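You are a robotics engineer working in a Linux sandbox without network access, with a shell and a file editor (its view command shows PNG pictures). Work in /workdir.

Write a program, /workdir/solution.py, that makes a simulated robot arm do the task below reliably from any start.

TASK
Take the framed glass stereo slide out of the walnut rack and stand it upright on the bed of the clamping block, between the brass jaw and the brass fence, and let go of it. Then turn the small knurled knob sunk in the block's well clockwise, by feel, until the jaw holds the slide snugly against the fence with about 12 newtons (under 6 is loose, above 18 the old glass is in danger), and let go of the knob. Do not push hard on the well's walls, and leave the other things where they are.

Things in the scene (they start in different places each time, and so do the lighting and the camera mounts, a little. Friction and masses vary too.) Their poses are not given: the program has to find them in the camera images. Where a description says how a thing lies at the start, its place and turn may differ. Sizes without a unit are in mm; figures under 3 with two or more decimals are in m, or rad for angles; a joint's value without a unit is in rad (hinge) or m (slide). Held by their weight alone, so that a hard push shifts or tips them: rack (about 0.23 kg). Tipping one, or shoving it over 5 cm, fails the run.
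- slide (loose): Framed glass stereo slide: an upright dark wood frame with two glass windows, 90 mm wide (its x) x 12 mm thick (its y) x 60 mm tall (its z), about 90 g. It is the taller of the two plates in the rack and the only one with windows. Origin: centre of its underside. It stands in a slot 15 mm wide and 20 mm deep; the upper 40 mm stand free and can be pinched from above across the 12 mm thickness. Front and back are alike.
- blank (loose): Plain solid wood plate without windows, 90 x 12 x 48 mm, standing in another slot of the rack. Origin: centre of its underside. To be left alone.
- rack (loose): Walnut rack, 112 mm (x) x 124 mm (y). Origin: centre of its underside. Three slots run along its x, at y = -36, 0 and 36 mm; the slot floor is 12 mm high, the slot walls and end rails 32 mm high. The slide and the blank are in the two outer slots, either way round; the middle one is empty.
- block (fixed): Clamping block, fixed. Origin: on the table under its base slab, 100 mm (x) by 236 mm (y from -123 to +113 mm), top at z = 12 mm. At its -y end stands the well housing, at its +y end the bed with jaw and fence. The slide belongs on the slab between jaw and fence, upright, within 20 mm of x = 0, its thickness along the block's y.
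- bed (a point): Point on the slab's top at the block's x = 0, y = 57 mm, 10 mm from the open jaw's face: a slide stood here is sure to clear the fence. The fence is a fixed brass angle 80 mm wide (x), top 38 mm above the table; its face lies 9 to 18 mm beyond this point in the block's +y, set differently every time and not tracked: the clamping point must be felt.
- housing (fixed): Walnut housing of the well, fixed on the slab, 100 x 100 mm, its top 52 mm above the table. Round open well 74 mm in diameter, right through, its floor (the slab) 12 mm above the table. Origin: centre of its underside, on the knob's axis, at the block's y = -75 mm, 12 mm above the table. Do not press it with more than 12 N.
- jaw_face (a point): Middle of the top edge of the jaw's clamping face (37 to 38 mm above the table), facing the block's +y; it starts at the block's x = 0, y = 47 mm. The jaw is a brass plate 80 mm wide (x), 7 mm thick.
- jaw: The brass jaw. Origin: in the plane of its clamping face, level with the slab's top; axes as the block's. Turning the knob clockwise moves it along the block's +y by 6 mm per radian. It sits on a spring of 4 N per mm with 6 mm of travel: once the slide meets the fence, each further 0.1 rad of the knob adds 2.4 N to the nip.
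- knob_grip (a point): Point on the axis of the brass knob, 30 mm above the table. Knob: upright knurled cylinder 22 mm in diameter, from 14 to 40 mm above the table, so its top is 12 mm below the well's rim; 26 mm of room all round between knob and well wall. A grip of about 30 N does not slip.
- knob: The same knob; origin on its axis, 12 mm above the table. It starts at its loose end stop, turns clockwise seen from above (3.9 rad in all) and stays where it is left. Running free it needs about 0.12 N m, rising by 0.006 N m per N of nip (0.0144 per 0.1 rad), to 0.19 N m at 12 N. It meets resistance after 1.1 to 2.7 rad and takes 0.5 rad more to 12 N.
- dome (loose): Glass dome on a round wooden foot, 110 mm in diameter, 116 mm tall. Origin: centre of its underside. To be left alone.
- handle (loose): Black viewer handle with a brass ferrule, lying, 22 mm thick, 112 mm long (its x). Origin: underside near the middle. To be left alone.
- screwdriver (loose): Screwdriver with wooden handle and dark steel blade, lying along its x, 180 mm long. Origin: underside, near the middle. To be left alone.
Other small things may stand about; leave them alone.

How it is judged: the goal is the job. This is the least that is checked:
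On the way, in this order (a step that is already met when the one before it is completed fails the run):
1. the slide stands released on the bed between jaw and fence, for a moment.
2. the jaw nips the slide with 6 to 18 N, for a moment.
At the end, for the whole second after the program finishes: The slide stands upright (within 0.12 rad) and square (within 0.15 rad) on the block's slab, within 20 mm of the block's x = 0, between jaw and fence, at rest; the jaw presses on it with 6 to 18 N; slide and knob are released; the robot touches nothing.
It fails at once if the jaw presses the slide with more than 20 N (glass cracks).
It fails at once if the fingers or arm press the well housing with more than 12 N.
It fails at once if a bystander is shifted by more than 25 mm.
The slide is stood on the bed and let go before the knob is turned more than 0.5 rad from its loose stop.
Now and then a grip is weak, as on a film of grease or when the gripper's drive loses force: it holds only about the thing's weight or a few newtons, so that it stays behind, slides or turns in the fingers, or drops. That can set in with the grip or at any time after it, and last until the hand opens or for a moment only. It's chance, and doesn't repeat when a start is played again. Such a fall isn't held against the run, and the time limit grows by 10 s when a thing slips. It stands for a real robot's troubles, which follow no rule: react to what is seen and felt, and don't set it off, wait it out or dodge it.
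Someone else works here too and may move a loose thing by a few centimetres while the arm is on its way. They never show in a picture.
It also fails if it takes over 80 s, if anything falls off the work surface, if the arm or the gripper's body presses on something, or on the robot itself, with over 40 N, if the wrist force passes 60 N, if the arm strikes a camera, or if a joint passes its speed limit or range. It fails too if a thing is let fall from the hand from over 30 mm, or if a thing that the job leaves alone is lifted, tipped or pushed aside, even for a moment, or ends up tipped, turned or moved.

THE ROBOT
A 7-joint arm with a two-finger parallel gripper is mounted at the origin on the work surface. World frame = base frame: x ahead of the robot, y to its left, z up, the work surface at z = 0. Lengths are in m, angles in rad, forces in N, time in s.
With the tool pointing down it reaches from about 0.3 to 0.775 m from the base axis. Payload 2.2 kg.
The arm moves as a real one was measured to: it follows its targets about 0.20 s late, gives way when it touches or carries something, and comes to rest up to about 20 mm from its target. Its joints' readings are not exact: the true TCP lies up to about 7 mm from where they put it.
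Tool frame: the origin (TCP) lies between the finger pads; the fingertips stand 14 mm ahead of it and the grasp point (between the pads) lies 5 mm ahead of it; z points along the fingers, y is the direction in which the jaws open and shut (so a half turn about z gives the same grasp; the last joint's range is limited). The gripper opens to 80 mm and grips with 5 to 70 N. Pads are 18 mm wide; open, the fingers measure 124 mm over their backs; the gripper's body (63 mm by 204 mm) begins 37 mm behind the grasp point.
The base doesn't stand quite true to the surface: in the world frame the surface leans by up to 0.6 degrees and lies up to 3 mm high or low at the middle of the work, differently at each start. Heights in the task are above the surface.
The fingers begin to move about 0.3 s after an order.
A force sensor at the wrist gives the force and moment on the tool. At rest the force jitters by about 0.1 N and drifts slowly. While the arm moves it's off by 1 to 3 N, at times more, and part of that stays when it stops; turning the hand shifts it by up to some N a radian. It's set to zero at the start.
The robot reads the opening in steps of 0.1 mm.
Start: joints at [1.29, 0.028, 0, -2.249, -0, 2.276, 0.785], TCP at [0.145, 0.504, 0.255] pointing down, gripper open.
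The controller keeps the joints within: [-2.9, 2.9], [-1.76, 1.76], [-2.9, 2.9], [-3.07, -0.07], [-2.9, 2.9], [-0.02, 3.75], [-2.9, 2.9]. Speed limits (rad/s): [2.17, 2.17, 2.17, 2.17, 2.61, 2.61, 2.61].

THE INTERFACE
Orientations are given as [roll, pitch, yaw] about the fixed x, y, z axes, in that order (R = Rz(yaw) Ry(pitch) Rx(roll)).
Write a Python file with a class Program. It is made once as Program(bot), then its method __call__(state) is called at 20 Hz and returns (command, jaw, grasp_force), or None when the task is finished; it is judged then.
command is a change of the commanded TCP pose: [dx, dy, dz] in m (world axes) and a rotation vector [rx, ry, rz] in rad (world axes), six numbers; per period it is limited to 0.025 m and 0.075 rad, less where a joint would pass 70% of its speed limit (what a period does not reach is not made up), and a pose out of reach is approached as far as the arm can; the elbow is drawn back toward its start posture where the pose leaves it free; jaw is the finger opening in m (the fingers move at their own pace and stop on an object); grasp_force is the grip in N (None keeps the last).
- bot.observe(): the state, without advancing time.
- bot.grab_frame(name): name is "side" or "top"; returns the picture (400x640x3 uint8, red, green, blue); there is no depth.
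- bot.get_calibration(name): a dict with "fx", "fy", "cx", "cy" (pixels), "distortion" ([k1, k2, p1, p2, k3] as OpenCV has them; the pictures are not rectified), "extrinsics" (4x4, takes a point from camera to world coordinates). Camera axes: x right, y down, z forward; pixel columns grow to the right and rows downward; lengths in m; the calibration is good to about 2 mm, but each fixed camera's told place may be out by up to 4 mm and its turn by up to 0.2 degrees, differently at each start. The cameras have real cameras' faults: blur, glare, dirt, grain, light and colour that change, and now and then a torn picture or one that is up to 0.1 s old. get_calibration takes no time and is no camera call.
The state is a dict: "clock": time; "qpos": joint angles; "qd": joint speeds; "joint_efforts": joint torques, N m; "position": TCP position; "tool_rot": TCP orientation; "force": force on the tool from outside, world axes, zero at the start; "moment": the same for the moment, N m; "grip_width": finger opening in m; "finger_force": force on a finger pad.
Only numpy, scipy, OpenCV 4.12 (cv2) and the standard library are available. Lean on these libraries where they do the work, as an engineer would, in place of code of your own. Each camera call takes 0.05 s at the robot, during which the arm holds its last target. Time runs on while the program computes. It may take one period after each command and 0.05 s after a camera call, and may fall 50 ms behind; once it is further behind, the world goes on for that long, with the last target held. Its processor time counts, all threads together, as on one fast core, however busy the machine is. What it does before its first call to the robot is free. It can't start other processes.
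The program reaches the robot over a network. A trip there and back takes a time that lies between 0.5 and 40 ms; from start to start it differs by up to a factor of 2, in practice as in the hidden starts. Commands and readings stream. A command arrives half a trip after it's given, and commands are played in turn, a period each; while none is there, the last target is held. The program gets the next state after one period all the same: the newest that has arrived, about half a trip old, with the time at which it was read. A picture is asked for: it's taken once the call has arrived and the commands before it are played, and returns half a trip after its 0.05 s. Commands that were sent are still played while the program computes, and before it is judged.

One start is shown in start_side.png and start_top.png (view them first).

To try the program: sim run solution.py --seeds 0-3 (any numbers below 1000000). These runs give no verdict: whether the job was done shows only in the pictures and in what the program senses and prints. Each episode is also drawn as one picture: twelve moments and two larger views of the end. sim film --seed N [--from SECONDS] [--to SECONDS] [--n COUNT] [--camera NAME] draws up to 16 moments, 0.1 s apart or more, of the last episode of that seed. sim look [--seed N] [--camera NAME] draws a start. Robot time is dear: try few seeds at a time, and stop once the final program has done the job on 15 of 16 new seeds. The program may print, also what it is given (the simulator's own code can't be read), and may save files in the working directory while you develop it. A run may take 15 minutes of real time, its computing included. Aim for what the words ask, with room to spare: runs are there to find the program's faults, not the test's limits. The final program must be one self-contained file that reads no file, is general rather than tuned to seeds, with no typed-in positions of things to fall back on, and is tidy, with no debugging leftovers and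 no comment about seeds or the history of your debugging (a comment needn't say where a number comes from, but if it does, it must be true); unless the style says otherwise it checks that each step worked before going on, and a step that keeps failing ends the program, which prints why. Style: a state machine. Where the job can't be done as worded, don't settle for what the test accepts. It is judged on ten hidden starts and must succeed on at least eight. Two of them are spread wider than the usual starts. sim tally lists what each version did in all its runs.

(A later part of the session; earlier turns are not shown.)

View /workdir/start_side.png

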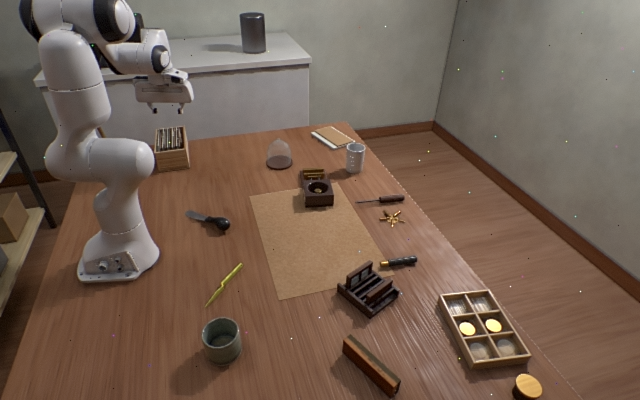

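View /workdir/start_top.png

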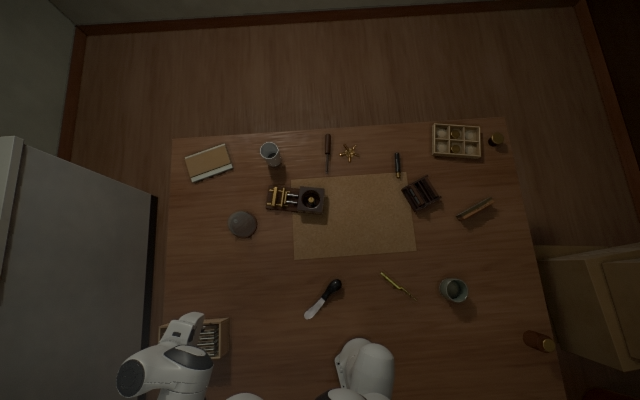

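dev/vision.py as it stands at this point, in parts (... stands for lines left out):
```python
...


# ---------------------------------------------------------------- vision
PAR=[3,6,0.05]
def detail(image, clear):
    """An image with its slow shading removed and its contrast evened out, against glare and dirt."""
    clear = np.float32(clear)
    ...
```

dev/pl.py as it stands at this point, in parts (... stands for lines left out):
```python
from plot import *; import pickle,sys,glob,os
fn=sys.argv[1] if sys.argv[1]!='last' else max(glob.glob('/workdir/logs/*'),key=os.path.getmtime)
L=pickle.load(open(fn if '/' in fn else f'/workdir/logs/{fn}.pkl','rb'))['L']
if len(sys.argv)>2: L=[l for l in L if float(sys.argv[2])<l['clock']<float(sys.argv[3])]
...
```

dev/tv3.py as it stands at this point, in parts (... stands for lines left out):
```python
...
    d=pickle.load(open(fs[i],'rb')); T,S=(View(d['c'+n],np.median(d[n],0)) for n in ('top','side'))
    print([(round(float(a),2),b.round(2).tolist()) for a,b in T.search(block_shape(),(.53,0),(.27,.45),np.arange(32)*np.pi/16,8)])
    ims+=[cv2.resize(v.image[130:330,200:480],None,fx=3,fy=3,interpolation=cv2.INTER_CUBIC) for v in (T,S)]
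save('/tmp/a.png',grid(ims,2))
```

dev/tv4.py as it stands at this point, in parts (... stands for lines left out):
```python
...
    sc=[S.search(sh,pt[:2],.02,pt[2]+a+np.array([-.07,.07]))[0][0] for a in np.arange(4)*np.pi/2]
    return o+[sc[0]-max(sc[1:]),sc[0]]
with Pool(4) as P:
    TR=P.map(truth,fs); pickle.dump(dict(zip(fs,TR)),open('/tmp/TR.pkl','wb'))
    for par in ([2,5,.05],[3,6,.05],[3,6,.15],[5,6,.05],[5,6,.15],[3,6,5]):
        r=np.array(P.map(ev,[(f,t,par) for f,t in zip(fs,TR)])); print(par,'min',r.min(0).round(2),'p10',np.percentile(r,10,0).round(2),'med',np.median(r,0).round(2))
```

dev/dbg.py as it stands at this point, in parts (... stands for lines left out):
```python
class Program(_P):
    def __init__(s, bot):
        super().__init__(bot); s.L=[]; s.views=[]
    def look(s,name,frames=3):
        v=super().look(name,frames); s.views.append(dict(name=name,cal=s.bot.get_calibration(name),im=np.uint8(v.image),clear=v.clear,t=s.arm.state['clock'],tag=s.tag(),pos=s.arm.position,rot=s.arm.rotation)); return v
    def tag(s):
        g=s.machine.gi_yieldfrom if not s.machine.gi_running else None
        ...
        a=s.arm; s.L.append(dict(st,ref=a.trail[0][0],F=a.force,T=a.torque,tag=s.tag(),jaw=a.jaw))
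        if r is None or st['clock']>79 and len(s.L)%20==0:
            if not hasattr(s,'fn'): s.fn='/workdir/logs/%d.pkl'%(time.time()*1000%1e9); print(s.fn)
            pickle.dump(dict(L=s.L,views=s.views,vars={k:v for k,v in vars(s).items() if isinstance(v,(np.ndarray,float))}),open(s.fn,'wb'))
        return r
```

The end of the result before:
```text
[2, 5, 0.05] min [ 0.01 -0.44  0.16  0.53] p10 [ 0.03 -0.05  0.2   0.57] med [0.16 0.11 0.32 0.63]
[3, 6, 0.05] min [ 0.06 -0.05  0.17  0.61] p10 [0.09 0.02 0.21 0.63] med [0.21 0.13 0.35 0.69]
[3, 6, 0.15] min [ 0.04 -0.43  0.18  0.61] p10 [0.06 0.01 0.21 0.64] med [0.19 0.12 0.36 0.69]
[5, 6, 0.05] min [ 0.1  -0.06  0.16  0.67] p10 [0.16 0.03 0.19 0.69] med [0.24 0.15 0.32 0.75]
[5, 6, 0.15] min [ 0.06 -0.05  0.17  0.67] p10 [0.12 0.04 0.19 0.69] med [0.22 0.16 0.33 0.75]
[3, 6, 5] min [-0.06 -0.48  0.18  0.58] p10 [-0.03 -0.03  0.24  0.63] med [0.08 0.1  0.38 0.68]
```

```bash
cd /workdir/dev; python3 - <<'E'
s=open('vision.py').read()
s=s.replace("PAR=[3,6,0.05]\n","").replace("PAR[0]","5").replace("PAR[1]","6").replace("PAR[2]","0.05")
open('vision.py','w').write(s)
E
sh build.sh; cat > st.py <<'E'
import sys; sys.path.insert(0,'/workdir'); from solution import *; from common import *; import os
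fs=sorted(glob.glob('/workdir/logs/*'),key=os.path.getmtime)[-int(sys.argv[1]):]
for f in fs:
    D=pickle.load(open(f,'rb')); vs=[v for v in D['views'] if v['name']=='side']
    T=np.array([l['T'] for l in D['L'] if l['tag']=='turn_knob'])
    if len(T)<60: continue
    R=np.array([l['T'] for l in D['L'] if l['tag']=='release_knob'])
    V=[View(v['cal'],v['im']) for v in vs]
    for a,v in zip(V,vs): a.clear=v['clear']
    r=D['vars']['rack_side']; p0=V[0].fit(rack_shape(),r)[0]; p1=V[-1].fit(rack_shape(False),r,8)[0]
    B=D['vars']['block_side']; xs=np.arange(-40,41,5); e=[V[-1].evidence(block_shape()+slide_shape(x,58,12),block_shape(),B) for x in xs]
    print(f[-13:-4],'free %.3f min %.3f preknee %.3f end %.3f zero after %.3f | rise %.1f N'%(T[12:40].mean(),T[10:].min(),T[-42:-28].mean(),R[:8].mean(),R[-25:-10].mean(),(R[:8].mean()-T[-42:-28].mean())/.006),'| rack shift',((p1-p0)*1e3).round(1),'| bed x',xs[np.argmax(e)],'| rack ev %.2f %.2f'%(V[1].evidence(rack_shape(),rack_shape(False),r),V[-1].evidence(rack_shape(),rack_shape(False),r)))
E
python3 st.py 14
```

```text
219331218 free 0.134 min 0.107 preknee 0.140 end 0.053 zero after -0.014 | rise -14.5 N | rack shift [-0.6  0.7 -2.5] | bed x 0 | rack ev 0.16 -0.90
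219439472 free 0.135 min 0.121 preknee 0.140 end 0.199 zero after 0.013 | rise 9.8 N | rack shift [ 0.2  2.3 17.1] | bed x 0 | rack ev 0.30 -0.63
219441910 free 0.123 min 0.114 preknee 0.126 end 0.184 zero after -0.003 | rise 9.6 N | rack shift [-1.6  2.4 19.3] | bed x -5 | rack ev 0.39 -0.36
219442625 free 0.125 min 0.114 preknee 0.128 end 0.177 zero after -0.008 | rise 8.2 N | rack shift [-0.2  0.8 13.1] | bed x 0 | rack ev 0.48 -0.70
219442863 free 0.123 min 0.111 preknee 0.119 end 0.180 zero after -0.003 | rise 10.2 N | rack shift [  0.6  -0.1 -13.3] | bed x 0 | rack ev 0.45 -0.57
219516362 free 0.123 min 0.115 preknee 0.133 end 0.190 zero after -0.004 | rise 9.5 N | rack shift [0.6 0.7 5.3] | bed x 0 | rack ev 0.67 -0.69
219518883 free 0.126 min 0.084 preknee 0.105 end 0.140 zero after -0.041 | rise 5.8 N | rack shift [0.9 0.7 7.6] | bed x 0 | rack ev 0.60 -0.76
219519875 free 0.113 min 0.091 preknee 0.099 end 0.159 zero after -0.035 | rise 10.1 N | rack shift [-1.   0.2  6.9] | bed x 0 | rack ev 0.42 -0.67
219520544 free 0.118 min 0.101 preknee 0.128 end 0.202 zero after 0.018 | rise 12.4 N | rack shift [ 1.2  0.4 14.5] | bed x -5 | rack ev 0.61 -0.85
219556450 free 0.139 min 0.124 preknee 0.158 end 0.229 zero after 0.030 | rise 11.7 N | rack shift [ 1.3  0.1 -6.8] | bed x -5 | rack ev 0.44 -0.59
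219561213 free 0.116 min 0.106 preknee 0.124 end 0.181 zero after -0.001 | rise 9.5 N | rack shift [ 0.1 -1.5 10.9] | bed x 0 | rack ev 0.39 -0.17
219562146 free 0.123 min 0.105 preknee 0.145 end 0.204 zero after 0.015 | rise 9.7 N | rack shift [0.4 0.1 3.8] | bed x 0 | rack ev 0.72 -0.77
219564305 free 0.126 min 0.109 preknee 0.150 end 0.212 zero after 0.024 | rise 10.3 N | rack shift [0.9 0.4 8.5] | bed x -5 | rack ev 0.49 -0.47
```

```bash
cd /workdir/dev; cat > tq.py <<'E'
from common import *; import os,sys
fs=sorted(glob.glob('/workdir/logs/*'),key=os.path.getmtime)[-int(sys.argv[1]):]; ims=[]
for f in fs:
    L=pickle.load(open(f,'rb'))['L']; im=np.full((380,480,3),255,np.uint8)
    K=[l for l in L if l['tag'] in('reach_knob','grip_knob','turn_knob','regrip_knob','release_knob')]
    if not any(l['tag']=='turn_knob' for l in K): continue
    i0=[i for i,l in enumerate(K) if l['tag']=='grip_knob'][0]; z=np.mean([l['moment'][2] for l in K[i0-3:i0+4]]); y=np.unwrap([l['tool_rot'][2] for l in K]); h=y[i0]-y
    for v in (0,.06,.12,.18,.24): cv2.line(im,(0,int(310-v*1200)),(480,int(310-v*1200)),(210,210,210))
    for l,a in zip(K,h): cv2.circle(im,(int(20+a*130),int(310-(l['moment'][2]-z)*1200)),1,{'reach_knob':(0,150,0),'release_knob':(255,0,0)}.get(l['tag'],(0,0,255)),-1)
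    T=np.array([l['moment'][2]-z for l in K]); rel=[i for i,l in enumerate(K) if l['tag']=='release_knob']
    if rel:
        free=T[i0+25:i0+45].mean(); op=[i for i in rel if K[i]['grip_width']>.024]
        o=(T[op[0]-8:op[0]-2].mean()-T[op[2]:op[2]+16].mean()); print(f[-13:-4],'free %.3f end-vs-zero %.3f -> nip %.1f (vs own free), %.1f (vs 0.12)'%(free,o,(o-free)/.006,(o-.12)/.006))
    cv2.putText(im,f[-13:-4],(10,20),0,.5,(0,0,0)); ims.append(im)
save('/tmp/a.png',grid(ims,4))
E
python3 tq.py 12
```

View /tmp/a.png

```text
219439472 free 0.135 end-vs-zero 0.196 -> nip 10.0 (vs own free), 12.6 (vs 0.12)
219441910 free 0.122 end-vs-zero 0.192 -> nip 11.7 (vs own free), 12.0 (vs 0.12)
219442625 free 0.124 end-vs-zero 0.195 -> nip 11.8 (vs own free), 12.4 (vs 0.12)
219442863 free 0.123 end-vs-zero 0.187 -> nip 10.6 (vs own free), 11.1 (vs 0.12)
219516362 free 0.121 end-vs-zero 0.200 -> nip 13.2 (vs own free), 13.3 (vs 0.12)
219518883 free 0.124 end-vs-zero 0.188 -> nip 10.7 (vs own free), 11.3 (vs 0.12)
219519875 free 0.114 end-vs-zero 0.197 -> nip 13.9 (vs own free), 12.8 (vs 0.12)
219520544 free 0.118 end-vs-zero 0.181 -> nip 10.5 (vs own free), 10.2 (vs 0.12)
219556450 free 0.136 end-vs-zero 0.203 -> nip 11.1 (vs own free), 13.8 (vs 0.12)
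219561213 free 0.117 end-vs-zero 0.190 -> nip 12.2 (vs own free), 11.7 (vs 0.12)
219562146 free 0.122 end-vs-zero 0.193 -> nip 11.9 (vs own free), 12.2 (vs 0.12)
219564305 free 0.130 end-vs-zero 0.195 -> nip 10.9 (vs own free), 12.5 (vs 0.12)
```

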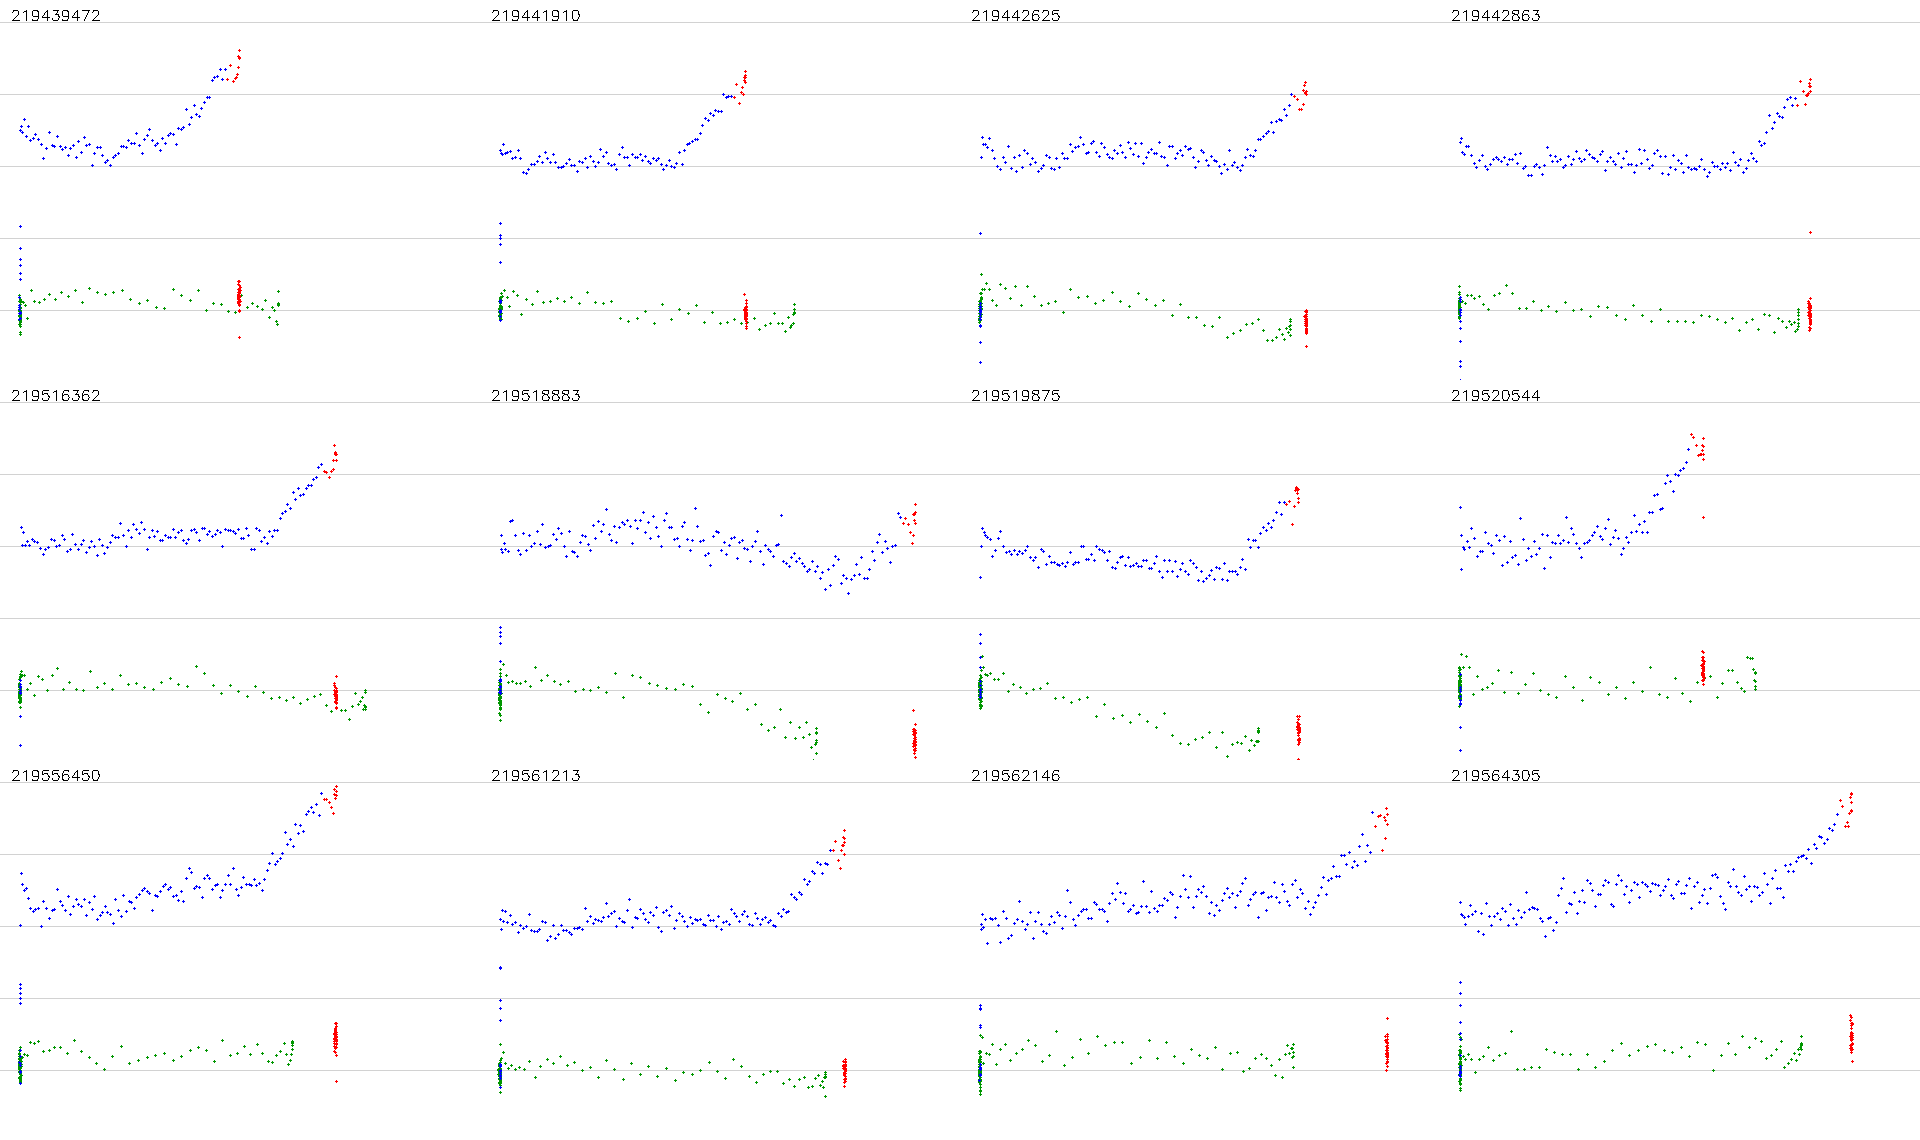

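```bash
cd /workdir/dev; cat > head.py <<'E'
"""Stand the stereo slide in the clamping block and clamp it by turning the knob.

Block and rack are found by fitting box models to both cameras' pictures. Cameras and arm
disagree by up to a centimetre, so the arm first feels out the well and corrects every
position by what it finds. The nip is read from the knob's torque.
"""
from collections import Counter, deque

import cv2
import numpy as np
from scipy.spatial.transform import Rotation

cv2.setNumThreads(1)
MM = 1e-3
E
cat > vision.py <<'E'
MM = 1e-3

# ---------------------------------------------------------------- shapes
WELL_Y, WELL_RADIUS, RIM_Z = -75 * MM, 37 * MM, 52 * MM
KNOB_RADIUS, KNOB_TOP_Z = 11 * MM, 40 * MM
SLOT_Y = 36 * MM
SLIDE_THICKNESS = 12 * MM
BED_Y = 57.5 * MM

(SLAB, HOUSING, WELL, KNOB, JAW, FENCE, STEEL, GUIDE,
 FLOOR, RAIL, WALL, BLANK, FRAME, GLASS) = range(14)
# Typical brightness of each material's upright and level faces, the table's being 1.
SHADES = [(.28, .5), (.3, .65), (.2, .2), (.55, 1.3), (.5, 1.3), (.55, 1.3), (.4, 1.2), (.7, .7),
          (.22, .25), (.35, .55), (.16, .45), (.2, .6), (.2, .62), (.55, .55)]
LOG_SHADE = np.log(np.float32([v for upright, level in SHADES for v in (upright, upright, level)] + [1]))


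def slide_at(x, y):
    """The slide standing 12 mm above the table, as it does in the rack and on the bed."""
    x, y = x / MM, y / MM
    return [(x - 45, x + 45, y - 6, y + 6, 12, 72, FRAME),
            (x - 36, x - 3, y - 6.1, y + 6.1, 22, 62, GLASS),
            (x + 3, x + 36, y - 6.1, y + 6.1, 22, 62, GLASS)]


# A shape is a list of boxes (x0, x1, y0, y1, z0, z1 in mm, material) in the thing's own frame.
BLOCK = [(-50, 50, -123, 113, 0, 12, SLAB), (-50, 50, -125, -25, 12, 52, HOUSING),
         (-40, 40, 40, 47, 13, 38, JAW), (-26, 26, 28, 34, 13, 34, JAW),
         (-40, 40, 70.5, 82.5, 12, 38, FENCE),
         (-32, -28, 15, 108, 12, 13, GUIDE), (28, 32, 15, 108, 12, 13, GUIDE),
         (-17.5, -12.5, -25, 28, 20, 25, STEEL), (12.5, 17.5, -25, 28, 20, 25, STEEL)]
# The rack's frame is taken so that the slide's slot is the one at +y.
RACK_WITHOUT_SLIDE = [(-56, 56, -62, 62, 0, 12, FLOOR), (-45, 45, -42, -30, 12, 60, BLANK),
                      (-56.1, -48, -62.1, 62.1, 0, 32, RAIL), (48, 56.1, -62.1, 62.1, 0, 32, RAIL),
                      *((-48, 48, slot + side - 3, slot + side + 3, 12, 32, WALL)
                        for slot in (-36, 0, 36) for side in (-10.5, 10.5))]
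RACK = RACK_WITHOUT_SLIDE + slide_at(0, SLOT_Y)
# Fingers, gripper body and wrist in the tool frame, with a margin.
HAND = [(-18, 18, -50, 50, -40, 22, None), (-42, 42, -112, 112, -110, -24, None),
        (-65, 65, -65, 65, -300, -100, None)]


def corners(shape):
    return MM * np.array([(x, y, z) for b in shape for x in b[0:2] for y in b[2:4] for z in b[4:6]])


def rot_z(angle):
    return Rotation.from_euler("z", angle).as_matrix()


def wrap(angle, period=2 * np.pi):
    return (angle + period / 2) % period - period / 2


def to_world(pose, point):
    """A point of a thing whose pose on the table is (x, y, yaw)."""
    return np.asarray(point) @ rot_z(pose[2]).T + [pose[0], pose[1], 0]


def cast(shape, pose, eye, rays):
    """Label each ray with what it hits first: 3 * material + axis of the face, or -1."""
    turn = rot_z(pose[2])
    o = np.float32((eye - [pose[0], pose[1], 0]) @ turn / MM)
    d = np.ascontiguousarray((rays.reshape(-1, 3) @ turn).T, np.float32)
    inv = 1 / np.where(np.abs(d) < 1e-9, np.float32(1e-9), d)
    depth = np.full(d.shape[1], np.inf, np.float32)
    label = np.full(d.shape[1], -1)
    for box in shape:
        a = (np.float32(box[0:6:2]) - o)[:, None] * inv
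        b = (np.float32(box[1:6:2]) - o)[:, None] * inv
        near = np.minimum(a, b)
        enter = near.max(0)
        hit = np.flatnonzero((enter < np.maximum(a, b).min(0)) & (enter < depth))
        depth[hit] = enter[hit]
        label[hit] = 3 * box[6] + near[:, hit].argmax(0)

    def through_disc(index, z, radius):
        t = (z / MM - o[2]) * inv[2, index]
        return index[np.hypot(o[0] + t * d[0, index], o[1] + t * d[1, index] - WELL_Y / MM) < radius / MM]

    # The well and its knob are round, and are drawn into the housing's top.
    well = through_disc(np.flatnonzero(label == 3 * HOUSING + 2), RIM_Z, WELL_RADIUS)
    label[well] = 3 * WELL
    for z in np.arange(16, 40, 4) * MM:
        label[through_disc(well, z, KNOB_RADIUS)] = 3 * KNOB
    label[through_disc(well, KNOB_TOP_Z, KNOB_RADIUS)] = 3 * KNOB + 2
    return label.reshape(rays.shape[:-1])


# ---------------------------------------------------------------- vision
def blur(image, sigma):
    return cv2.GaussianBlur(image, (0, 0), sigma).reshape(image.shape)


def grow(mask, size):
    return cv2.dilate(np.uint8(mask), np.ones((size, size), np.uint8)) > 0


def detail(image, clear):
    """An image with slow shading removed and contrast evened out, against glare and dirt."""
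    clear = np.float32(clear)
    rest = clear * (image - blur(image * clear, 5) / (blur(clear, 5) + 1e-3))
    return rest / np.sqrt(blur(rest ** 2, 6) + 0.05 ** 2)


class View:
    """One camera's picture together with its calibration."""
    PLANE_Z = 0.03      # height of the plane onto which pictures are flattened for searching
    CELL = 0.004

    def __init__(self, calibration, image):
        c = calibration
        self.matrix = np.array([[c["fx"], 0, c["cx"]], [0, c["fy"], c["cy"]], [0, 0, 1.]])
        self.distortion = np.asarray(c["distortion"], float)
        self.turn = np.asarray(c["extrinsics"])[:3, :3]
        self.eye = np.asarray(c["extrinsics"])[:3, 3]
        self.image = np.float32(image)
        self.grey = np.log(self.image[..., :2].mean(2) + 4)     # without blue, brass is bright
        self.clear = np.ones(self.grey.shape, np.uint8)

    def project(self, points):
        local = (np.reshape(points, (-1, 3)) - self.eye) @ self.turn
        uv = cv2.projectPoints(local, np.zeros(3), np.zeros(3), self.matrix, self.distortion)[0]
        return uv.reshape(np.shape(points)[:-1] + (2,))

    def hide(self, shape, position, rotation):
        """Disregard the pixels covered by a shape at the given place."""
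        for box in shape:
            uv = self.project(rotation.apply(corners([box])) + position)
            cv2.fillConvexPoly(self.clear, cv2.convexHull(np.int32(uv.round())), 0)

    def window(self, shape, pose, samples):
        """The slices of the picture around a shape, and samples x samples rays per pixel."""
        uv = self.project(to_world(pose, corners(shape)))
        size = np.array(self.grey.shape[::-1])
        low = np.clip(uv.min(0) - 6, 0, size - 8).astype(int)
        high = np.clip(uv.max(0) + 7, low + 8, size).astype(int)
        uv = np.dstack(np.meshgrid(*((np.arange(samples * a, samples * b) + 0.5) / samples - 0.5
                                     for a, b in zip(low, high))))
        xy = cv2.undistortPoints(uv.reshape(-1, 1, 2), self.matrix, self.distortion)[:, 0]
        rays = (np.c_[xy, np.ones(len(xy))] @ self.turn.T).reshape(uv.shape[:2] + (3,))
        return np.s_[low[1]:high[1], low[0]:high[0]], rays

    def grid(self, centre, half):
        """Points of the search plane, `half` (x, y) either side of `centre`."""
        nx, ny = np.round(np.broadcast_to(half, 2) / self.CELL).astype(int)
        x, y = np.mgrid[-nx:nx + 1, -ny:ny + 1] * self.CELL
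        return np.dstack([x + centre[0], y + centre[1], np.full(x.shape, self.PLANE_Z)])

    def search(self, shape, centre, half, yaws, count=1):
        """The best few distinct template matches of a shape in a region: (correlation, pose)."""
        stamp = self.grid(centre, np.linalg.norm(corners(shape)[:, :2], axis=1).max() + 0.025)
        margin = len(stamp) // 2
        grid = self.grid(centre, np.asarray(half) + margin * self.CELL)
        uv = np.float32(self.project(grid))
        flat = detail(cv2.remap(self.grey, uv, None, cv2.INTER_LINEAR, borderMode=cv2.BORDER_REPLICATE),
                      cv2.remap(self.clear, uv, None, cv2.INTER_NEAREST))
        scores = []
        for yaw in yaws:
            label = cast(shape, (centre[0], centre[1], yaw), self.eye, stamp - self.eye)
            template = detail(blur(LOG_SHADE[label], 0.6), np.ones(label.shape))
            scores.append(cv2.matchTemplate(flat, template, cv2.TM_CCOEFF_NORMED,
                                            mask=np.float32(grow(label >= 0, 7))))
        scores = np.nan_to_num(scores, posinf=0, neginf=0)
        scores[scores > 1] = 0      # round-off where the picture is blank
        matches = []
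        for _ in range(count):
            k, i, j = np.unravel_index(scores.argmax(), scores.shape)
            matches.append((scores[k, i, j], np.r_[grid[i + margin, j + margin, :2], yaws[k]]))
            scores[:, max(i - 15, 0):i + 16, max(j - 15, 0):j + 16] = -1
        return matches

    def fit(self, shape, pose, steps=6):
        """Refine a pose by aligning a drawing of the shape with the picture (Gauss-Newton).

        The colours of faces and table are taken from the picture. Returns the pose and the
        misfit: the share of the picture's variance that the drawing leaves unexplained."""
        pose = np.array(pose, float)
        window, rays = self.window(shape, pose, 3)
        patch, clear = np.sqrt(self.image[window]), self.clear[window] > 0
        middle = rays[1::3, 1::3]
        points = self.eye + middle * ((self.PLANE_Z - self.eye[2]) / middle[..., 2:])
        flows = [(self.project(points + step) - self.project(points)) / MM for step in MM * np.eye(3)[:2]]
        for _ in range(steps):
            label = cast(shape, pose, self.eye, rays)
            cover = np.dstack([blur(cv2.resize(np.float32(label == k), clear.shape[::-1],
                                               interpolation=cv2.INTER_AREA), 0.42) for k in np.unique(label)])
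            bare = cover[..., 0] > 0.95
            near = clear & grow(~bare, 3)
            if near.sum() < 100:
                return pose, 1.0
            seen = np.float32(bare & clear)[..., None]
            table = cover[..., :1] * blur(patch * seen, 1.5) / (blur(seen, 1.5) + 1e-6)
            faces = cover[near][:, 1:]
            colours = np.linalg.solve(faces.T @ faces + 0.05 * np.eye(faces.shape[1]),
                                      faces.T @ (patch - table)[near] + 0.05 * patch[near].mean(0))
            drawing = cover[..., 1:] @ colours + table
            error = (patch - drawing)[near]
            dv, du = (gradient[near] for gradient in np.gradient(drawing, axis=(0, 1)))
            gx, gy = (du * flow[near][:, :1] + dv * flow[near][:, 1:] for flow in flows)
            lever = points[near][:, :2] - pose[:2]
            jacobian = -np.stack([gx, gy, gy * lever[:, :1] - gx * lever[:, 1:]], -1).reshape(-1, 3)
            weight = 1 / np.sqrt(1 + (error / (2 * error.std() + 1e-6)) ** 2).ravel()
            pose += 0.8 * np.linalg.lstsq(jacobian * weight[:, None], error.ravel() * weight, rcond=None)[0]
        return pose, error.var(0).sum() / patch[near].var(0).sum()

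    def evidence(self, shape, part, pose):
        """How much better the picture correlates with a shape that has a part than without it."""
        window, rays = self.window(part, pose, 1)
        labels = [cast(boxes, pose, self.eye, rays) for boxes in (shape + part, shape)]
        where = grow(labels[0] != labels[1], 5) & (self.clear[window] > 0)
        present, absent = (np.corrcoef(self.grey[window][where], blur(LOG_SHADE[label], 0.6)[where])[0, 1]
                           for label in labels)
        return present - absent


def locate(top, side, shape, turns):
    """Find a shape anywhere within reach: its pose from the top and from the side, or None.

    The top view proposes places; the side view, which tells things apart better, picks
    among them and among the `turns` that look alike from above."""
    matches = []
    for top_score, guess in top.search(shape, (0.53, 0), (0.27, 0.45), np.arange(32) * np.pi / 16, count=6):
        for turn in turns:
            score, pose = side.search(shape, guess[:2], 0.024, guess[2] + turn + np.array([-0.1, 0, 0.1]))[0]
            matches.append((top_score + score, pose, guess))
    fits = []
    for score, pose, guess in sorted(matches, key=lambda match: -match[0])[:3]:
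        pose, misfit = side.fit(shape, pose)
        fits.append((score - misfit, pose, guess))
    quality, from_side, guess = max(fits, key=lambda fit: fit[0])
    if quality < 0.7:
        return None
    return top.fit(shape, np.r_[guess[:2], from_side[2]], steps=8)[0], from_side
E
python3 - <<'E'
s=open('arm.py').read()
a=s.index('# Fingers, gripper');b=s.index('class Arm')
s=s[:a]+'''DOWN = np.array([0., 0, -1])


def pointing_down(yaw):
    return Rotation.from_euler("xyz", [np.pi, 0, yaw])


'''+s[b:]
s=s.replace("follow a target pose, and offers","follow a target position and yaw, and offers")
s=s.replace("self.target, self.target_rotation = self.position.copy(), self.rotation",'self.target, self.target_yaw = self.position.copy(), state["tool_rot"][2]')
s=s.replace("goal = (self.target.copy(), self.target_rotation)","goal = (self.target.copy(), pointing_down(self.target_yaw))")
s=s.replace("[(self.position.copy(), self.target_rotation)]","[(self.position.copy(), pointing_down(self.target_yaw))]")
s=s.replace("-3 * self.ERROR_CAP, 3 * self.ERROR_CAP","-4 * self.ERROR_CAP, 4 * self.ERROR_CAP")
s=s.replace('''    @property
    def force(''','''    @property
    def yaw(self):
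        return self.target_yaw + wrap(self.state["tool_rot"][2] - self.target_yaw)

    @property
    def force(''')
s=s.replace('''"""Moment about the vertical since taring."""
        return self.wrenches[-1][5] - self.zero[5]''','''"""Moment about the vertical, as the sensor reads it."""
        return self.wrenches[-1][5]''')
s=s.replace('''    def tare(self):
        """Let the arm come to rest, and zero the wrist sensor."""
        yield from self.wait(0.55)
        self.zero = np.mean(self.wrenches, 0)

''','')
a=s.index('    def move(');b=s.index('    def set_fingers')
s=s[:a]+'''    def tare(self):
        """Let the arm come to rest, and zero the wrist sensor."""
        yield from self.wait(0.55)
        self.zero = np.mean(self.wrenches, 0)

    def move(self, position, yaw=None, speed=0.3, turn_speed=1.35, until=None):
        """Move smoothly to a pose. Returns True if `until` cut the move short."""
        start, start_yaw = self.target.copy(), self.target_yaw
        way, turn = np.asarray(position) - start, 0 if yaw is None else yaw - start_yaw
        distance = np.linalg.norm(way)
        seconds = max(1.5 * distance / speed, 1.5 * abs(turn) / turn_speed, np.sqrt(6 * distance / self.ACCELERATION))
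        for u in np.linspace(0, 1, int(np.ceil(seconds / DT)) + 1)[1:]:
            if until and until():
                self.halt()
                return True
            u = u * u * (3 - 2 * u)
            self.target, self.target_yaw = start + u * way, start_yaw + u * turn
            yield
        return False

    def move_to_height(self, z, **options):
        return (yield from self.move([*self.target[:2], z], **options))

    def settle(self):
        """Give the arm up to 1.2 s to arrive within a millimetre, as seen from above."""
        for _ in range(round(1.2 / DT)):
            if np.allclose(self.trail[0][0], self.target) and np.linalg.norm((self.position - self.target)[:2]) < MM:
                return
            yield

    def probe(self, direction, distance, speed, threshold, until=None):
        """Advance until something pushes back; returns where that was, or None."""
        end = self.target + distance * direction
        for _ in range(int(distance / speed / DT) + self.LAG + 2):
            if -self.force @ direction > threshold or (until and until()):
                self.halt()
                return self.position.copy()
            self.target = self.target + direction * min(speed * DT, (end - self.target) @ direction)
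            yield
        return None

'''+s[b:]
s=s.replace("    LAG = 5 ","    ACCELERATION = 0.7\n    LAG = 5 ")
s=s.replace("    def command(self):\n",'    def command(self):\n        """This period\'s order to the robot."""\n')
s=s.replace("FRICTION = np.array([.25, .93, .25, .76, .25, .5, .34])","FRICTION = np.array([.25, .93, .25, .76, .25, .5, .34])     # N m fed forward per joint")
open('arm.py','w').write(s)
E
cat > task.py <<'E'


# ---------------------------------------------------------------- the job
class NipGauge:
    """Reads the jaw's nip from the knob's torque.

    The torque is fitted as a baseline (free running plus the sensor's drift as the hand
    turns) and a ramp of known slope that sets in where the slide meets the fence."""
    FREE_TORQUE = 0.12
    TORQUE_PER_NEWTON = 0.006
    NEWTONS_PER_RADIAN = 24.0
    DRIFT_PRIOR = np.diag([0, 0.3, 4.0])

    def __init__(self):
        self.turned = 0.0       # by the knob, leaving out slips
        self.samples = []       # (knob angle, hand angle, torque)
        self.anchors = []

    def anchor(self, hand, zero):
        """Pin the baseline with the sensor's zero, read with the fingers open."""
        self.anchors += [(0.0, hand, zero + self.FREE_TORQUE)] * 15

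    def nip(self, ahead=0.0):
        """The nip once the knob has turned `ahead` further; 0 while it is too small to tell."""
        if self.turned < 0.9 or len(self.samples) < 12:
            return 0.0
        knob, hand, torque = np.transpose(self.anchors + self.samples)
        drift = np.vander(hand - hand.mean(), 3, increasing=True)
        knees = np.arange(0.8, self.turned + 0.03, 0.02)
        ramps = self.TORQUE_PER_NEWTON * self.NEWTONS_PER_RADIAN * np.maximum(knob[:, None] - knees, 0)
        levelled = torque[:, None] - ramps
        baselines = drift @ np.linalg.solve(drift.T @ drift + self.DRIFT_PRIOR, drift.T @ levelled)
        baseline = baselines[:, ((levelled - baselines) ** 2).sum(0).argmin()]
        recent = (torque - baseline)[-6:].mean() / self.TORQUE_PER_NEWTON
        return recent + self.NEWTONS_PER_RADIAN * (self.turned + ahead - knob[-6:].mean()) if recent > 3 else 0.0


class Failure(Exception):
    """A step that cannot be completed."""


# TCP heights above the table.
TRAVEL_Z = 165 * MM
CARRY_Z = 140 * MM
HOVER_Z = 115 * MM
SLIDE_GRIP_Z = 46 * MM + FINGERTIP
KNOB_GRIP_Z = 28 * MM + FINGERTIP
ABOVE_RIM_Z = RIM_Z + 5 * MM + FINGERTIP

SLIDE_OPENING, SLIDE_FORCE = 40 * MM, 35
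KNOB_OPENING, KNOB_FORCE = 29 * MM, 45      # leaves about 3 mm to both knob and wall
KNOB_SPEED = 0.4
NIP, NIP_LOW, NIP_HIGH = 12.0, 9.0, 17.0
MAX_VISITS = 5


class Program:
    """The state machine. Each state is a generator that runs its step, checks the outcome
    and returns the next state, or None at the end."""

    def __init__(self, bot):
        self.bot = bot
        self.arm = self.home = None
        self.block_seen = self.rack_seen = None     # poses from the top and from the side camera
        self.block = self.rack = self.slide = None  # poses as the arm has to go for them
        self.table_z = 0.0
        self.empty_bed = None                       # evidence for a slide on the bed with none there
        self.slide_on_bed = False
        self.wound_back_yaw = None
        self.gauge = NipGauge()
        self.machine = self.run()

    def __call__(self, state):
        if self.arm is None:
            self.arm = Arm(state)
            self.home = (self.arm.target.copy(), self.arm.target_yaw)
        self.arm.sense(state)
        try:
            next(self.machine)
        except StopIteration:
            return None
        return self.arm.command()

    def run(self):
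        state, visits = self.survey, Counter()
        try:
            while state:
                visits[state.__name__] += 1
                if visits[state.__name__] > MAX_VISITS:
                    raise Failure(f"no success after {MAX_VISITS} tries at {state.__name__}")
                print(f"{self.arm.state['clock']:5.1f} s  {state.__name__}")
                state = yield from state()
            print(f"Done: the slide is clamped with about {self.gauge.nip():.1f} N.")
        except Failure as failure:
            print(f"Giving up: {failure}.")

    # ------------------------------------------------------------ helpers
    def look(self, name):
        frames = [self.bot.grab_frame(name) for _ in range(3)]
        view = View(self.bot.get_calibration(name), np.median(frames, 0))
        view.hide(HAND, self.arm.position, self.arm.rotation)
        return view

    def on_block(self, y, z):
        return to_world(self.block, [0, y, self.table_z + z])

    @staticmethod
    def grip_yaw(pose):
        """Fingers closing along a thing's y, with the last joint well inside its range."""
        middle = np.arctan2(pose[1], pose[0]) + 0.3
        return middle + wrap(pose[2] - middle, np.pi)

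    def rack_for_arm(self):
        """The rack's pose, each camera corrected by its error at the well. The top camera's
        error changes less from place to place, so it counts more."""
        well = self.on_block(WELL_Y, 0)
        top, side = (rack + (well - to_world(block, [0, WELL_Y, 0])) * [1, 1, 0]
                     for block, rack in zip(self.block_seen, self.rack_seen))
        return top + (side - top) * [0.2, 0.2, 0.5]

    def slide_x_on_bed(self, side):
        """Where along the bed the side view shows the slide standing, or None."""
        places = np.arange(-44, 45, 4) * MM
        evidence = [side.evidence(BLOCK, slide_at(x, BED_Y), self.block_seen[1]) for x in places]
        best = np.argmax(evidence)
        return places[best] if evidence[best] > max(self.empty_bed + 0.3, -0.15) else None

    def bumped(self):
        force = self.arm.force
        return force[2] > 4 or np.hypot(force[0], force[1]) > 3

    def slide_lost(self):
        return self.arm.width < SLIDE_THICKNESS - 4 * MM

    # ------------------------------------------------------------ states
    def survey(self):
        """Find block and rack in both cameras."""
        top, side = self.look("top"), self.look("side")
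        self.block_seen = locate(top, side, BLOCK, [0])
        self.rack_seen = locate(top, side, RACK, np.arange(4) * np.pi / 2)
        yield
        if self.block_seen is None or self.rack_seen is None:
            print("block or rack not recognised")
            return self.survey
        self.block = np.mean(self.block_seen, 0)
        self.empty_bed = side.evidence(BLOCK, slide_at(0, BED_Y), self.block_seen[1])
        return self.feel_well

    def feel_well(self):
        """Touch the knob's top and the well's wall to learn where the arm finds the block."""
        arm = self.arm
        arm.jaw = 0.0
        yield from arm.move(self.on_block(WELL_Y, TRAVEL_Z), self.grip_yaw(self.block), speed=0.4)
        yield from arm.move_to_height(self.table_z + ABOVE_RIM_Z)
        yield from arm.wait(0.2)
        yield from arm.tare()
        top = yield from arm.probe(DOWN, 31 * MM, 0.013, 3)
        if top is None or abs(top[2] - FINGERTIP - KNOB_TOP_Z) > 11 * MM:
            print("the knob's top is not where it was seen")
            return self.feel_well
        centre = top + [0, 0, 4.5 * MM]
        yield from arm.move(centre)
        yield from arm.wait(0.2)
        for axis in rot_z(self.block[2]).T[1::-1]:
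            walls = []
            for direction in (axis, -axis):
                start = walls[0] + 33 * MM * direction if walls else centre + 7 * MM * direction
                yield from arm.move([*start[:2], centre[2]], speed=0.07)
                wall = yield from arm.probe(direction, 34 * MM, 0.016, 1.5)
                if wall is None:
                    print("the well's wall is not where it was seen")
                    return self.feel_well
                walls.append(wall)
            if not 28 * MM < (walls[0] - walls[1]) @ axis < 60 * MM:
                print("the touches do not fit the well's width")
                return self.feel_well
            centre = centre + axis * ((np.mean(walls, 0) - centre) @ axis)
            yield from arm.move(centre, speed=0.1)
        self.table_z = top[2] - FINGERTIP - KNOB_TOP_Z
        self.block[:2] += (centre - self.on_block(WELL_Y, 0))[:2]
        self.rack = self.rack_for_arm()
        yield from arm.move_to_height(self.table_z + HOVER_Z + 10 * MM)
        return self.reach_knob if self.slide_on_bed else self.approach_rack

    def approach_rack(self):
        """Hover over the slide and see whether rack and slide are still where they were."""
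        arm = self.arm
        arm.jaw = SLIDE_OPENING
        self.slide = np.r_[to_world(self.rack, [0, SLOT_Y, 0])[:2], self.rack[2]]
        yield from arm.move([*self.slide[:2], self.table_z + HOVER_Z], self.grip_yaw(self.slide))
        yield from arm.wait(0.3)
        side, before = self.look("side"), self.rack_seen[1]
        guess = side.search(RACK, before[:2], 0.07, before[2] + np.linspace(-0.5, 0.5, 11))[0][1]
        now, misfit = min((side.fit(RACK, start) for start in (before, guess)), key=lambda fit: fit[1])
        yield
        shift = now - before
        moved = np.linalg.norm(shift * [1, 1, 0.06]) > 2.5 * MM
        if misfit > (0.35 if moved else 0.5) or side.evidence(RACK_WITHOUT_SLIDE, slide_at(0, SLOT_Y), now) < 0:
            return self.find_slide
        if moved:
            print(f"the rack has moved by {np.linalg.norm(shift[:2]) / MM:.0f} mm")
            self.rack_seen = (self.rack_seen[0] + shift, now)
            self.rack = self.rack_for_arm()
            return self.approach_rack
        return self.grip_slide

    def find_slide(self):
        """Get out of the cameras' way and look for the slide on the bed and in the rack."""
        arm = self.arm
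        arm.jaw = SLIDE_OPENING
        yield from arm.move_to_height(self.table_z + TRAVEL_Z)
        yield from arm.move(*self.home, speed=0.45)
        top, side = self.look("top"), self.look("side")
        if self.slide_x_on_bed(side) is not None:
            return self.check_bed
        self.slide_on_bed = False
        seen = locate(top, side, RACK, np.arange(4) * np.pi / 2)
        yield
        # A rack that seems to have turned round is one whose blank is being taken for the slide.
        if (seen is None or abs(wrap(seen[1][2] - self.rack[2])) > 1.2
                or side.evidence(RACK_WITHOUT_SLIDE, slide_at(0, SLOT_Y), seen[1]) < 0):
            raise Failure("the slide stands neither in its slot nor on the bed, and I cannot pick it up lying")
        self.rack_seen = seen
        self.rack = self.rack_for_arm()
        yield from arm.move([*self.rack[:2], self.table_z + TRAVEL_Z], self.grip_yaw(self.rack), speed=0.45)
        return self.approach_rack

    def grip_slide(self):
        arm = self.arm
        yield from arm.tare()
        blocked = yield from arm.move_to_height(self.table_z + SLIDE_GRIP_Z, speed=0.06, until=self.bumped)
        if not blocked:
            yield from arm.settle()
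            yield from arm.set_fingers(0.0, SLIDE_FORCE)
            if abs(arm.width - SLIDE_THICKNESS) < 2 * MM:
                return self.lift_slide
        print("the fingers met something on the way down" if blocked else "the fingers missed the slide")
        return self.back_off

    def back_off(self):
        """Open the hand and rise, to look again where the slide was picked from."""
        arm = self.arm
        yield from arm.set_fingers(SLIDE_OPENING)
        yield from arm.move_to_height(self.table_z + HOVER_Z, speed=0.12)
        return self.check_bed if self.slide_on_bed else self.approach_rack

    def lift_slide(self):
        arm = self.arm
        yield from arm.move_to_height(self.table_z + CARRY_Z, speed=0.1, until=self.slide_lost)
        if self.slide_lost():
            print("the slide slipped out on lifting")
            return self.back_off
        return self.carry_slide

    def carry_slide(self):
        yield from self.arm.move(self.on_block(BED_Y, CARRY_Z), self.grip_yaw(self.block), until=self.slide_lost)
        if self.slide_lost():
            print("the slide slipped out on the way")
            return self.find_slide
        return self.lower_slide

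    def lower_slide(self):
        """Lower the slide into the gap, trying to either side if it lands on jaw or fence.

        These stand 26 mm above the bed. A slide that has slid down in the fingers also lands
        high, so a high landing counts as the bed if another was that much higher still."""
        arm = self.arm
        seated_z = self.table_z + SLIDE_GRIP_Z
        yield from arm.move_to_height(seated_z + 54 * MM)
        yield from arm.tare()
        yield from arm.settle()
        highest = 0.0
        for offset in np.array([0, 3, -3, 6, -6, 0]) * MM:
            yield from arm.move([*self.on_block(BED_Y + offset, 0)[:2], arm.target[2]])
            yield from arm.probe(DOWN, arm.target[2] - seated_z + 7 * MM, 0.025, 3, until=self.slide_lost)
            arm.halt()
            height = arm.position[2] - seated_z
            highest = max(highest, height)
            if self.slide_lost() or height < max(18 * MM, highest - 18 * MM):
                return self.release_slide
            print(f"the slide landed {height / MM:.0f} mm high")
            yield from arm.move_to_height(arm.position[2] + (32 if offset == 0 else 7) * MM)
        raise Failure("the slide does not go in between jaw and fence")

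    def release_slide(self):
        arm = self.arm
        yield from arm.set_fingers(KNOB_OPENING)
        if arm.width < SLIDE_THICKNESS + 8 * MM:
            return self.release_slide
        yield from arm.move_to_height(self.table_z + CARRY_Z, speed=0.12)
        return self.check_bed

    def check_bed(self):
        """See that the slide stands on the bed, and take it up again if it is off to one side."""
        arm = self.arm
        yield from arm.move(self.on_block(BED_Y, CARRY_Z), self.grip_yaw(self.block))
        yield from arm.wait(0.2)
        x = self.slide_x_on_bed(self.look("side"))
        yield
        self.slide_on_bed = x is not None
        if not self.slide_on_bed:
            print("the slide is not seen on the bed")
            return self.find_slide
        if abs(x) < 14 * MM:
            return self.reach_knob
        print(f"the slide stands {x / MM:.0f} mm off the middle")
        arm.jaw = SLIDE_OPENING
        yield from arm.move(to_world(self.block, [x, BED_Y, self.table_z + HOVER_Z]))
        return self.grip_slide

    def reach_knob(self):
        """Lower the open fingers around the knob, the wrist wound back for the whole turn."""
        arm = self.arm
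        arm.jaw = KNOB_OPENING
        above = self.on_block(WELL_Y, HOVER_Z)
        self.wound_back_yaw = np.arctan2(above[1], above[0]) + 2.2
        yield from arm.move(above, self.wound_back_yaw)
        yield from arm.move_to_height(self.table_z + ABOVE_RIM_Z)
        yield from arm.tare()
        yield from arm.settle()
        touch = yield from arm.probe(DOWN, ABOVE_RIM_Z - KNOB_GRIP_Z, 0.018, 3, until=self.bumped)
        if touch is not None:
            print("the fingers met the knob or the wall")
            yield from arm.move_to_height(above[2], speed=0.08)
            return self.feel_well
        yield from arm.tare()
        return self.grip_knob

    def grip_knob(self):
        arm = self.arm
        arm.feedback[:3] = 0        # the knob's axis now decides where the hand is
        yield from arm.set_fingers(0.0, KNOB_FORCE)
        return self.turn_knob if abs(arm.width - 2 * KNOB_RADIUS) < 3 * MM else self.release_knob

    def turn_knob(self):
        """Turn clockwise until the torque shows the wanted nip, or that the fingers slip."""
        arm, gauge = self.arm, self.gauge
        yaw, held = arm.yaw, deque(maxlen=8)
        steady = slipping = coasting = 0
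        while coasting <= arm.LAG and slipping < 11 and arm.state["qpos"][6] < 2.65:
            step, yaw = yaw - arm.yaw, arm.yaw
            least = np.median(held) - 0.045 if len(held) == held.maxlen else arm.zero[5] + 0.085
            if arm.torque < least:
                steady, slipping = 0, slipping + 1
            else:
                steady, slipping = steady + 1, 0
                gauge.turned += step
                if steady > 2:
                    held.append(arm.torque)
                    gauge.samples.append((gauge.turned, self.wound_back_yaw - yaw, arm.torque))
            if gauge.turned > 3.6 or arm.torque - arm.zero[5] > 0.3:
                yield from arm.set_fingers(KNOB_OPENING)
                raise Failure("the knob's torque does not show the slide being nipped")
            if coasting or gauge.nip(ahead=yaw - arm.target_yaw) > NIP:
                coasting += 1       # the lagging hand catches up with its target
            else:
                arm.target_yaw -= KNOB_SPEED * DT
            yield
        return self.release_knob

    def release_knob(self):
        """Let go, check the nip against the sensor's true zero, and go on turning if it is short."""
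        arm, gauge = self.arm, self.gauge
        yield from arm.set_fingers(KNOB_OPENING)
        if arm.width < 2 * KNOB_RADIUS + 4 * MM:
            return self.release_knob
        arm.feedback[:] = 1
        yield from arm.tare()
        hand = self.wound_back_yaw - arm.yaw
        gauge.anchor(hand, arm.zero[5])
        if gauge.nip() > NIP_LOW:
            return self.withdraw
        print(f"not snug yet after {gauge.turned:.2f} rad of the knob and {hand:.2f} rad of the hand")
        if hand - gauge.turned > 0.7:       # too little of the wrist's range may be left
            yield from arm.move(arm.target, self.wound_back_yaw - gauge.turned, turn_speed=0.7)
            yield from arm.tare()
        return self.grip_knob

    def withdraw(self):
        yield from self.arm.move_to_height(self.table_z + HOVER_Z, speed=0.07)
        yield from self.arm.wait(0.3)
        if self.gauge.nip() > NIP_HIGH:
            raise Failure(f"the nip has come out too tight, about {self.gauge.nip():.0f} N")
        return None
E
sed -i "s/T=a.torque,/T=a.torque-a.zero[5],/; s/def look(s,name,frames=3)/def look(s,name)/; s/look(name,frames)/look(name)/; s/(np.ndarray,float)/(np.ndarray,float,tuple)/; s/ and k!='home'//; s/if isinstance(v,(np.ndarray,float,tuple))/if isinstance(v,(np.ndarray,float,tuple))/" dbg.py
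sh build.sh; cat > tv5.py <<'E'
import sys,time; sys.path.insert(0,'/workdir'); import solution as N; from common import *; from multiprocessing import Pool
TR=pickle.load(open('/tmp/TR.pkl','rb'))
src=open('/workdir/solution.py').read().replace("    if quality < 0.7:","    Q.append([f[0] for f in fits if f[0]==quality or np.abs(wrap(f[1]-from_side)).max()>.03])\n    if quality < 0.7:"); G={'Q':[]}; exec(src,G)
def ev(f):
    d=pickle.load(open(f,'rb')); T,S=(G['View'](d['c'+n],np.median(d[n],0)) for n in ('top','side')); t=time.process_time(); G['Q'].clear()
    r=[G['locate'](T,S,N.BLOCK,[0]),G['locate'](T,S,N.RACK,np.arange(4)*np.pi/2)]; t=time.process_time()-t
    err=np.abs(N.wrap(np.array(r)-np.array(TR[f]))).max((0,1))*1e3
    q=[sorted(x+[0])[::-1][:2] for x in G['Q']]
    B=r[0][1]; e=[S.evidence(N.BLOCK,N.slide_at(x,N.BED_Y),B) for x in np.arange(-44,45,4)*1e-3]
    return [*err,*q[0],*q[1],q[1][0]-q[1][1],t,e[11],max(e),S.evidence(N.RACK_WITHOUT_SLIDE,N.slide_at(0,.036),r[1][1])]
with Pool(4) as P: r=np.array(P.map(ev,list(TR)))
np.set_printoptions(precision=2,suppress=True,linewidth=150); print('dx dy dyaw  blockq 2nd rackq 2nd margin t empty0 emptymax rackev'); print(r.min(0));print(np.median(r,0));print(r.max(0))
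E
OMP_NUM_THREADS=1 python3 tv5.py
cat > ev2.py <<'E'
import sys; sys.path.insert(0,'/workdir'); from solution import *; from common import *; import os
for f in sorted(glob.glob('/workdir/logs/*'),key=os.path.getmtime):
    D=pickle.load(open(f,'rb')); vs=[v for v in D['views'] if v['name']=='side']
    if len(vs)<3 or 'block_side' not in D['vars']: continue
    V=[View(v['cal'],v['im']) for v in vs]
    for a,v in zip(V,vs): a.clear=v['clear']
    B=D['vars']['block_side']; xs=np.arange(-44,45,4); e=[V[-1].evidence(BLOCK,slide_at(x*MM,BED_Y),B) for x in xs]
    r=D['vars']['rack_side']; o=[]; rng=np.random.default_rng(0)
    for k in range(6):
        b=r+rng.uniform(-1,1,3)*[.045,.045,.35]; g=V[1].search(RACK,b[:2],.07,b[2]+np.linspace(-.5,.5,11))[0][1]
        n,m=min((V[1].fit(RACK,s) for s in (b,g)),key=lambda f:f[1]); o.append(round(np.linalg.norm((n-r)*[1,1,.06])*1e3,1))
    print(xs[np.argmax(e)],'%.2f empty %.2f'%(max(e),V[0].evidence(BLOCK,slide_at(0,BED_Y),B)),'rack ev %.2f %.2f'%tuple(v.evidence(RACK_WITHOUT_SLIDE,slide_at(0,SLOT_Y),r) for v in V[1:3]),np.array(o))
E
python3 ev2.py
```

```text
Traceback (most recent call last):
  File "/workdir/dev/tv5.py", line 1, in <module>
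    import sys,time; sys.path.insert(0,'/workdir'); import solution as N; from common import *; from multiprocessing import Pool
                                                    ^^^^^^^^^^^^^^^^^^^^
  File "/workdir/solution.py", line 221, in <module>
    ABOVE_RIM_Z = RIM_Z + 5 * MM + FINGERTIP
                  ^^^^^
NameError: name 'RIM_Z' is not defined
Traceback (most recent call last):
  File "/workdir/dev/ev2.py", line 1, in <module>
    import sys; sys.path.insert(0,'/workdir'); from solution import *; from common import *; import os
                                               ^^^^^^^^^^^^^^^^^^^^^^
  File "/workdir/solution.py", line 221, in <module>
    ABOVE_RIM_Z = RIM_Z + 5 * MM + FINGERTIP
                  ^^^^^
NameError: name 'RIM_Z' is not defined
```

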